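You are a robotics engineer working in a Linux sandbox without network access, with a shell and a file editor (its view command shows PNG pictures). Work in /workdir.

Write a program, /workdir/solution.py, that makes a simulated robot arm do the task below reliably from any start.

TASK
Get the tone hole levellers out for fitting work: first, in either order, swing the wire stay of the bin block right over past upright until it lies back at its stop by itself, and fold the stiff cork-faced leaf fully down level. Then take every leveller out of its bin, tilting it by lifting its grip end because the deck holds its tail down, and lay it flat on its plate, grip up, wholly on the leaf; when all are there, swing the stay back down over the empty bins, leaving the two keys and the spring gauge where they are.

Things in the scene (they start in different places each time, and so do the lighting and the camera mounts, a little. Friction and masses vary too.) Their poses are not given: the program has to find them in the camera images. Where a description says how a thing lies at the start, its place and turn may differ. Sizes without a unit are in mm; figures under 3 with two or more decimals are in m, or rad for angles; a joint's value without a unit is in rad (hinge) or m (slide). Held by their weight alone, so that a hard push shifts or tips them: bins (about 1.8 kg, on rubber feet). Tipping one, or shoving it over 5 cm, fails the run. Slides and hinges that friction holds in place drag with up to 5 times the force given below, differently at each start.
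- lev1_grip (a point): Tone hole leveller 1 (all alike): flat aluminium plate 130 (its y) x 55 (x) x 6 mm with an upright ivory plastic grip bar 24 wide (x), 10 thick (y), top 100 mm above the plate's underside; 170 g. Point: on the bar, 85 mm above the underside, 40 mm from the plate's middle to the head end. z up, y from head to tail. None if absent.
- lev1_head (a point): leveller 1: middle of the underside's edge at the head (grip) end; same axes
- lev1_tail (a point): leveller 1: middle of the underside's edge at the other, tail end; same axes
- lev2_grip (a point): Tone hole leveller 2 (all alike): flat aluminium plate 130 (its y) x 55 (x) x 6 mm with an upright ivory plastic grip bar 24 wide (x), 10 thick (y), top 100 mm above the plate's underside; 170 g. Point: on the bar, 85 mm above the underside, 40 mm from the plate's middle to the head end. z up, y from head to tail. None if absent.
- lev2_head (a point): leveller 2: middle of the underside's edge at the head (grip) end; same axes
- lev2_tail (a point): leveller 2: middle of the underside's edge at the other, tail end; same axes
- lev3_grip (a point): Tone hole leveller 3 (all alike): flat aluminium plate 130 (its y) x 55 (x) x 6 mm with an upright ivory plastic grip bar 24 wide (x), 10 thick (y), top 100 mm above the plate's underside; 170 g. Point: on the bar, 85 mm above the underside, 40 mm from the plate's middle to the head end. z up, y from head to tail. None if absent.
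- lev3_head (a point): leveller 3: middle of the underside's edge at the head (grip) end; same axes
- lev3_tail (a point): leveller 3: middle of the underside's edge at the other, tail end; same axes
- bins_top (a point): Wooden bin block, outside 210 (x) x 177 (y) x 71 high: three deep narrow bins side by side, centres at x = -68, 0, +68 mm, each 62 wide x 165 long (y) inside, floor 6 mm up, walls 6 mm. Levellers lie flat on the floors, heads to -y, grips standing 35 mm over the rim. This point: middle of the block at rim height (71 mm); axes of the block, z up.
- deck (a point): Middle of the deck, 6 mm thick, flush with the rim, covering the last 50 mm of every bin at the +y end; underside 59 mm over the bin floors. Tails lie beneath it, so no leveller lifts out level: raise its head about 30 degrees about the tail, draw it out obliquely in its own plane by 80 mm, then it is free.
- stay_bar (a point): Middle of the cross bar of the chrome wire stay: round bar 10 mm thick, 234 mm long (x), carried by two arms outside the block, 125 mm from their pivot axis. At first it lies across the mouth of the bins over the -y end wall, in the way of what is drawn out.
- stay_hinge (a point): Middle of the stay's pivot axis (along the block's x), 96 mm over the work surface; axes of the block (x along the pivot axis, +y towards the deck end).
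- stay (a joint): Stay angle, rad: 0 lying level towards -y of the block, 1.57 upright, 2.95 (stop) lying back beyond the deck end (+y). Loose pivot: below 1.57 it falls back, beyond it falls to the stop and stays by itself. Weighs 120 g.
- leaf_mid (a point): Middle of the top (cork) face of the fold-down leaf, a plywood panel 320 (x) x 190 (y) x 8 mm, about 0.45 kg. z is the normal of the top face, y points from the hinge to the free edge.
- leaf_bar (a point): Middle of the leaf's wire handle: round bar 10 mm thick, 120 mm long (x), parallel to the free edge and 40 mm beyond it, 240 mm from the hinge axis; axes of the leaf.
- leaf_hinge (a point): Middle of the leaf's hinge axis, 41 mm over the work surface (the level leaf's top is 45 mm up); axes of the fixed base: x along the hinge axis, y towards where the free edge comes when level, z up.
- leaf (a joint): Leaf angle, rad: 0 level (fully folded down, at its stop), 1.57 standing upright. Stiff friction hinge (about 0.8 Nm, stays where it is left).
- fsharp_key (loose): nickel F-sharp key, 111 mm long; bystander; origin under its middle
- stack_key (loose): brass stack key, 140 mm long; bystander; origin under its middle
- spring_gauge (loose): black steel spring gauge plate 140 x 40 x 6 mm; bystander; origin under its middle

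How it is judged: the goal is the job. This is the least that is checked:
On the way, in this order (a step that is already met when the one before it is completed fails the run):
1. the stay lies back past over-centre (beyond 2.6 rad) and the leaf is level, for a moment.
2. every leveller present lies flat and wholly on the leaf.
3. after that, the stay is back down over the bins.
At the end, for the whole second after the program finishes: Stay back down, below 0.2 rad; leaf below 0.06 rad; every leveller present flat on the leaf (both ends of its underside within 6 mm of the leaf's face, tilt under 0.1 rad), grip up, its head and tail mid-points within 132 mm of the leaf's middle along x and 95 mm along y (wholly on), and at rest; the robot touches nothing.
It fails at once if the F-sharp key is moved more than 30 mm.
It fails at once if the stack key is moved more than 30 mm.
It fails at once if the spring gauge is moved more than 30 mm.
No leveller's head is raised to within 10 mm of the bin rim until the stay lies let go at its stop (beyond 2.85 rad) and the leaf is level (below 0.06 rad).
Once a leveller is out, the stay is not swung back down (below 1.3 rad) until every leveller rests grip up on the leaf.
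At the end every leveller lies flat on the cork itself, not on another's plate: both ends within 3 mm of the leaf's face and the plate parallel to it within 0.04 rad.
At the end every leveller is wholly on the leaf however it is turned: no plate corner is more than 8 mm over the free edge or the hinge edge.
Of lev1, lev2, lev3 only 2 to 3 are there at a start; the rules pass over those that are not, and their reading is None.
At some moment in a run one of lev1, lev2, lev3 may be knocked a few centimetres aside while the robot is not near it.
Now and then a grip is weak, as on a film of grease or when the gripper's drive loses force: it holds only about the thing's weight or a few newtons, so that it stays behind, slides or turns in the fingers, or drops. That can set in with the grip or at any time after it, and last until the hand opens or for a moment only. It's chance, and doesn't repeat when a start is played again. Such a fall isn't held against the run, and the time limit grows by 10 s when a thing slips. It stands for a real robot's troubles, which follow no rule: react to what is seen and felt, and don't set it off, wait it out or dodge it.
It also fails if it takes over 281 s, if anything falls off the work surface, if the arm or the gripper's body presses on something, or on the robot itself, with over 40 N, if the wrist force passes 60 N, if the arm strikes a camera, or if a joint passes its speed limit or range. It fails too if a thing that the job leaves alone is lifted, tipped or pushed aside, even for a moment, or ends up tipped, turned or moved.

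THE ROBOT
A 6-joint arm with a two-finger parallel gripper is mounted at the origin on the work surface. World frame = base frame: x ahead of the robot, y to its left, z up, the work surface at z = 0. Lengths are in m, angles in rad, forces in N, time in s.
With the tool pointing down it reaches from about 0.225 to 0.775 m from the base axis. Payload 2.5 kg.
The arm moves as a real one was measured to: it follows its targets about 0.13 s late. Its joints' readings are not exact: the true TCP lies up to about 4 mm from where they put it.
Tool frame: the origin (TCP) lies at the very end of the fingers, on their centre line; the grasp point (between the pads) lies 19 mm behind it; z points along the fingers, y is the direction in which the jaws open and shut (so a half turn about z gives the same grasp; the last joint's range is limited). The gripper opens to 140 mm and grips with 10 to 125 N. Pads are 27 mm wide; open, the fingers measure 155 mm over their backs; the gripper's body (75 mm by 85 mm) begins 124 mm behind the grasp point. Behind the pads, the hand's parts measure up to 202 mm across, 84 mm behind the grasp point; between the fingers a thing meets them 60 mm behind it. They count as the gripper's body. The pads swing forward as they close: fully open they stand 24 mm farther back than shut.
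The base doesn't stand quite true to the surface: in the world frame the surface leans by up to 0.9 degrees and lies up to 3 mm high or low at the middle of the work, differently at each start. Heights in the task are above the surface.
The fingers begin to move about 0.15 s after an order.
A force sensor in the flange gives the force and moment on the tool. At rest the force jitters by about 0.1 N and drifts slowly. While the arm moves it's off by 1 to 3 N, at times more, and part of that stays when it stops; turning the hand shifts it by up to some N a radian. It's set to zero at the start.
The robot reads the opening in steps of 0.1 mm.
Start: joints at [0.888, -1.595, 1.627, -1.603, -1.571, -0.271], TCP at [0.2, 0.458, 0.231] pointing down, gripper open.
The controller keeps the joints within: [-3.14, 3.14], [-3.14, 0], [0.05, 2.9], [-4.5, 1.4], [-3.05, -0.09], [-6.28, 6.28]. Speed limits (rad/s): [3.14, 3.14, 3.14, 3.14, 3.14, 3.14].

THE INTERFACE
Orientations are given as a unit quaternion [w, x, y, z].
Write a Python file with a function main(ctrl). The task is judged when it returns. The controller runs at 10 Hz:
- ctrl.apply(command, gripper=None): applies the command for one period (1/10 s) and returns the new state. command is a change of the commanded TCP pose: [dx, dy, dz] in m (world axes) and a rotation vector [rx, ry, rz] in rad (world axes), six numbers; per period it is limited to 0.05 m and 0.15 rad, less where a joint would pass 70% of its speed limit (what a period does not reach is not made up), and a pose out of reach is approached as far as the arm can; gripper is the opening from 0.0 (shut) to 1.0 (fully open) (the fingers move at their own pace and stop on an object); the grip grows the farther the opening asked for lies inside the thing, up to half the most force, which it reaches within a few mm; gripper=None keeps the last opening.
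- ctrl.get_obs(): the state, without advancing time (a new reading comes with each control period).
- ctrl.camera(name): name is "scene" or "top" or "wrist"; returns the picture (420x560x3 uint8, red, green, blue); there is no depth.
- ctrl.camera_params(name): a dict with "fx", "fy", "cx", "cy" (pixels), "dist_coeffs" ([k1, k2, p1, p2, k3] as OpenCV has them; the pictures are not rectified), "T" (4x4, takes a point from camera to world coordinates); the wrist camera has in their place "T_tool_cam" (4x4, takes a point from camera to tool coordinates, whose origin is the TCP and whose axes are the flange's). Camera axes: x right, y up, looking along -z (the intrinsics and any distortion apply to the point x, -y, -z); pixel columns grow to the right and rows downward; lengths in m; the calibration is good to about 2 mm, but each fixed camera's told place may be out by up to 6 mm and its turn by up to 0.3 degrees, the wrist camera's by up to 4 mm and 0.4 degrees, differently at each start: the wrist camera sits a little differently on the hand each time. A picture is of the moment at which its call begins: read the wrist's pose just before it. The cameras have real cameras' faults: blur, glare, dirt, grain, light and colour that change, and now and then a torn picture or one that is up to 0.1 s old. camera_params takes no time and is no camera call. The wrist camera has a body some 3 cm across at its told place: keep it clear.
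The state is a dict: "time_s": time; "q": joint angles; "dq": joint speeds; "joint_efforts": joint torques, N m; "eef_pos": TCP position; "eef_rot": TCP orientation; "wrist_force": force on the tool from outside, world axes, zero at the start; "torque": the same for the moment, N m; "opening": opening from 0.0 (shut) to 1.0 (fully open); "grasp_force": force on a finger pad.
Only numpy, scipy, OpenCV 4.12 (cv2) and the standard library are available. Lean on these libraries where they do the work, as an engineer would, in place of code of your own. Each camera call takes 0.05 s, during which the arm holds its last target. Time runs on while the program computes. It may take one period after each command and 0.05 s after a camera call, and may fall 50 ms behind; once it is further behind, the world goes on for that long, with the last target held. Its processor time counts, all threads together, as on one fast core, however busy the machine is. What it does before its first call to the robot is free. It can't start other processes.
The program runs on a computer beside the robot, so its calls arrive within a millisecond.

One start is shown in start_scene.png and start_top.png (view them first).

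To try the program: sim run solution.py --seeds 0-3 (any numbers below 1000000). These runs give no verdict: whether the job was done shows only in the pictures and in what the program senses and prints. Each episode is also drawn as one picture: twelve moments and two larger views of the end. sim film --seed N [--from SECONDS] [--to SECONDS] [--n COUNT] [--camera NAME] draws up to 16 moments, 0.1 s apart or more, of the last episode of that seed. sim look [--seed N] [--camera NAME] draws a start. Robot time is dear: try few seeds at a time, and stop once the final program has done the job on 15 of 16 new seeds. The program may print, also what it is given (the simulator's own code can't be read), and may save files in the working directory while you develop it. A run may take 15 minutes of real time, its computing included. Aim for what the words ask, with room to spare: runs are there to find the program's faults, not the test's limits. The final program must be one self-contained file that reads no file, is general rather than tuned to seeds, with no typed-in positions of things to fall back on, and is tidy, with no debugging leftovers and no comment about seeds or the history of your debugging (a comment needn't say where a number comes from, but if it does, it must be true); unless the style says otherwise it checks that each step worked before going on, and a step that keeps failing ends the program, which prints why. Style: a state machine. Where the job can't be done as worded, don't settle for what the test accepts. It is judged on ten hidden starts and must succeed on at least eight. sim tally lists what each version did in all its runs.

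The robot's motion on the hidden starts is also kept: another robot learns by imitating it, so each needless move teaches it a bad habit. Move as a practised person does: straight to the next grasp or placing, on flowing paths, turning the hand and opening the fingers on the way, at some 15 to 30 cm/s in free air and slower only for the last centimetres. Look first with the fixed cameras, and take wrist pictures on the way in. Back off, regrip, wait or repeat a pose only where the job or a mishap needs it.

View /workdir/start_scene.png

View /workdir/start_top.png

```bash
cd /workdir; ls -la; sim --help; sim run --help; sim look --help; sim film --help; nproc; python3 -c "import numpy,scipy,cv2;print(numpy.__version__,scipy.__version__,cv2.__version__)"; python3 -c "import matplotlib"
```

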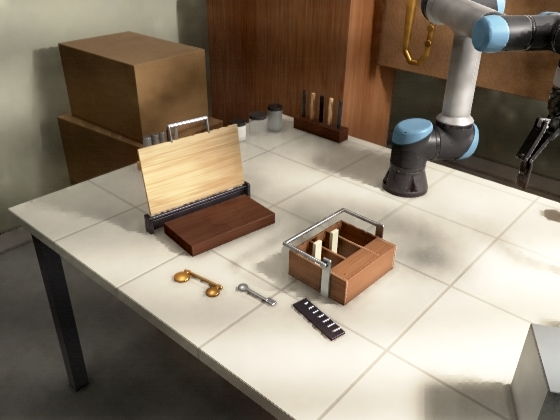

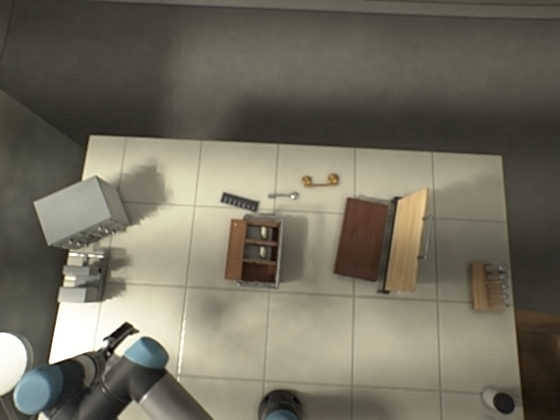

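```text
total 560
drwxr-xr-x  3 agent agent   4096 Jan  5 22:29 .
drwxr-xr-x 23 root  root    4096 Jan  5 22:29 ..
drwxr-xr-x  2 agent agent   4096 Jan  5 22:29 pics
-rw-r--r--  1 agent agent 302517 Jan  1  1970 start_scene.png
-rw-r--r--  1 agent agent 256652 Jan  1  1970 start_top.png
usage: sim [-h] {run,look,film,tally} ...

positional arguments:
  {run,look,film,tally}

options:
  -h, --help            show this help message and exit
usage: sim run [-h] [--seeds SEEDS] [--film] program

positional arguments:
  program

options:
  -h, --help     show this help message and exit
  --seeds SEEDS
  --film
usage: sim look [-h] [--seed SEED] [--camera CAMERA]

options:
  -h, --help       show this help message and exit
  --seed SEED
  --camera CAMERA
usage: sim film [-h] [--seed SEED] [--from START] [--to STOP] [--n N]
                [--camera CAMERA]

options:
  -h, --help       show this help message and exit
  --seed SEED
  --from START
  --to STOP
  --n N
  --camera CAMERA
4
2.3.5 1.16.1 4.12.0
Traceback (most recent call last):
  File "<string>", line 1, in <module>
    import matplotlib
ModuleNotFoundError: No module named 'matplotlib'
```

```bash
cd /workdir; mkdir -p d; cat > grab.py <<'E'
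import numpy as np, cv2, pickle, time, os
def main(ctrl):
    o=ctrl.get_obs()
    D={'obs':o}
    for n in ['scene','top','wrist']:
        D[n]=[ctrl.camera(n) for _ in range(3)]; D[n+'_p']=ctrl.camera_params(n)
    k='%d'%(time.time()*1000)
    pickle.dump(D,open('d/g_%s.pkl'%k,'wb'))
    print(k, o)
    print([ (n,D[n+'_p']) for n in ['scene','top','wrist']])
E
time sim run grab.py --seeds 0-1; ls d pics; sim tally
```

```text
seed 0: ran (1.75 s)
  peaks (forces smoothed over 0.04 s; joint_speed as a share of its limit): {'wrist_N': 0.03, 'joint_speed': 0.0}
  printed:
    1799188428120 {'time_s': 0.0, 'q': array([ 0.887664, -1.594512,  1.62726 , -1.603488, -1.5708  , -0.27138 ]), 'dq': array([ 0.00218762, -0.00087436, -0.00378382, -0.00206043, -0.00300393,
           -0.00024099]), 'joint_efforts': array([  0.0264988 , -22.66243539, -23.66707524,  -2.69150615,
            -0.03140824,   0.02678171]), 'eef_pos': array([0.20012712, 0.4581836 , 0.23117393]), 'eef_rot': array([ 1.02917357e-05,  8.36724509e-01,  5.47624045e-01, -2.62798448e-05]), 'wrist_force': array([0., 0., 0.]), 'torque': array([-6.67417568e-05, -9.39077840e-04,  5.68057952e-04]), 'grasp_force': 0.0, 'opening': 0.9999428571428571}
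    [('scene', {'fx': 528.9375, 'fy': 528.9375, 'cx': 290.6125, 'cy': 209.0625, 'dist_coeffs': array([0.0327, 0.    , 0.    , 0.    , 0.    ]), 'T': array([[-0.64581949, -0.39911004,  0.6508674 ,  1.45641767],
           [ 0.76333876, -0.35450677,  0.54003601,  0.72308432],
           [ 0.01520311,  0.84559809,  0.53360354,  0.85464994],
           [ 0.        ,  0.        ,  0.        ,  1.        ]])}), ('top', {'fx': 370.37, 'fy': 370.37, 'cx': 279.5, 'cy': 209.5, 'dist_coeffs': array([-0.05,  0.06,  0.  ,  0.  ,  0.  ]), 'T': array([[-0.02462285,  0.97673956, -0.21301066,  0.38785862],
           [-0.99964108, -0.02630604, -0.0050708 ,  0.0081438 ],
           [-0.01055632,  0.21280935,  0.97703672,  1.32370015],
           [ 0.        ,  0.        ,  0.        ,  1.        ]])}), ('wrist', {'fx': 343.84, 'fy': 342.88625, 'cx': 272.96375, 'cy': 211.69625, 'dist_coeffs': array([-0.05149,  0.05464, -0.00058,  0.00043, -0.01781]), 'T_tool_cam': array([[ 1.90639611e-04,  9.77933497e-01,  2.08916346e-01,
             6.97333235e-02],
           [ 9.99999893e-01, -9.82300323e-05, -4.52703453e-04,
            -1.33512623e-02],
           [-4.22192012e-04,  2.08916410e-01, -9.77933411e-01,
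            -2.23578076e-01],
           [ 0.00000000e+00,  0.00000000e+00,  0.00000000e+00,
             1.00000000e+00]])})]
seed 1: ran (1.75 s)
  peaks (forces smoothed over 0.04 s; joint_speed as a share of its limit): {'wrist_N': 0.04, 'joint_speed': 0.0}
  printed:
    1799188428098 {'time_s': 0.0, 'q': array([ 0.887712, -1.594488,  1.627212, -1.603524, -1.570788, -0.271284]), 'dq': array([-0.00081971,  0.00065625, -0.00291227, -0.00039151,  0.00412917,
            0.00306679]), 'joint_efforts': array([ -0.28447036, -22.11516559, -23.67301858,  -2.71008038,
             0.0356283 ,   0.062331  ]), 'eef_pos': array([0.20012158, 0.45821996, 0.23118958]), 'eef_rot': array([-4.52435195e-06,  8.36737653e-01,  5.47603964e-01,  4.87059181e-07]), 'wrist_force': array([0., 0., 0.]), 'torque': array([0.01088445, 0.00725588, 0.00410138]), 'grasp_force': 0.0, 'opening': 0.9999428571428571}
    [('scene', {'fx': 528.9375, 'fy': 528.9375, 'cx': 290.6125, 'cy': 209.0625, 'dist_coeffs': array([0.0327, 0.    , 0.    , 0.    , 0.    ]), 'T': array([[-0.62871799, -0.38832187,  0.67373572,  1.46894384],
           [ 0.77749841, -0.33004682,  0.53531797,  0.70944101],
           [ 0.01448866,  0.86039248,  0.50942601,  0.79692295],
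           [ 0.        ,  0.        ,  0.        ,  1.        ]])}), ('top', {'fx': 370.37, 'fy': 370.37, 'cx': 279.5, 'cy': 209.5, 'dist_coeffs': array([-0.05,  0.06,  0.  ,  0.  ,  0.  ]), 'T': array([[-3.91967870e-02,  9.77210701e-01, -2.08621328e-01,
             3.86704879e-01],
           [-9.99196605e-01, -4.00767312e-02,  9.04006781e-06,
             3.08729095e-02],
           [-8.35202682e-03,  2.08454077e-01,  9.77996494e-01,
             1.34513067e+00],
           [ 0.00000000e+00,  0.00000000e+00,  0.00000000e+00,
             1.00000000e+00]])}), ('wrist', {'fx': 343.84, 'fy': 342.88625, 'cx': 272.96375, 'cy': 211.69625, 'dist_coeffs': array([-0.05149,  0.05464, -0.00058,  0.00043, -0.01781]), 'T_tool_cam': array([[ 1.90639611e-04,  9.77933497e-01,  2.08916346e-01,
             6.97336646e-02],
           [ 9.99999893e-01, -9.82300323e-05, -4.52703453e-04,
            -1.33524291e-02],
           [-4.22192012e-04,  2.08916410e-01, -9.77933411e-01,
            -2.23572441e-01],
           [ 0.00000000e+00,  0.00000000e+00,  0.00000000e+00,
             1.00000000e+00]])})]
2 run
d:
g_1799188428098.pkl
g_1799188428120.pkl

pics:
version 1, grab.py: 2 runs, on seeds 0-1; peak wrist force 0 N, highest fall 0 mm, largest shift of a thing to be left alone 0 mm
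The program as it stands hasn't run.

real	0m5.227s
user	0m0.027s
sys	0m0.008s
```

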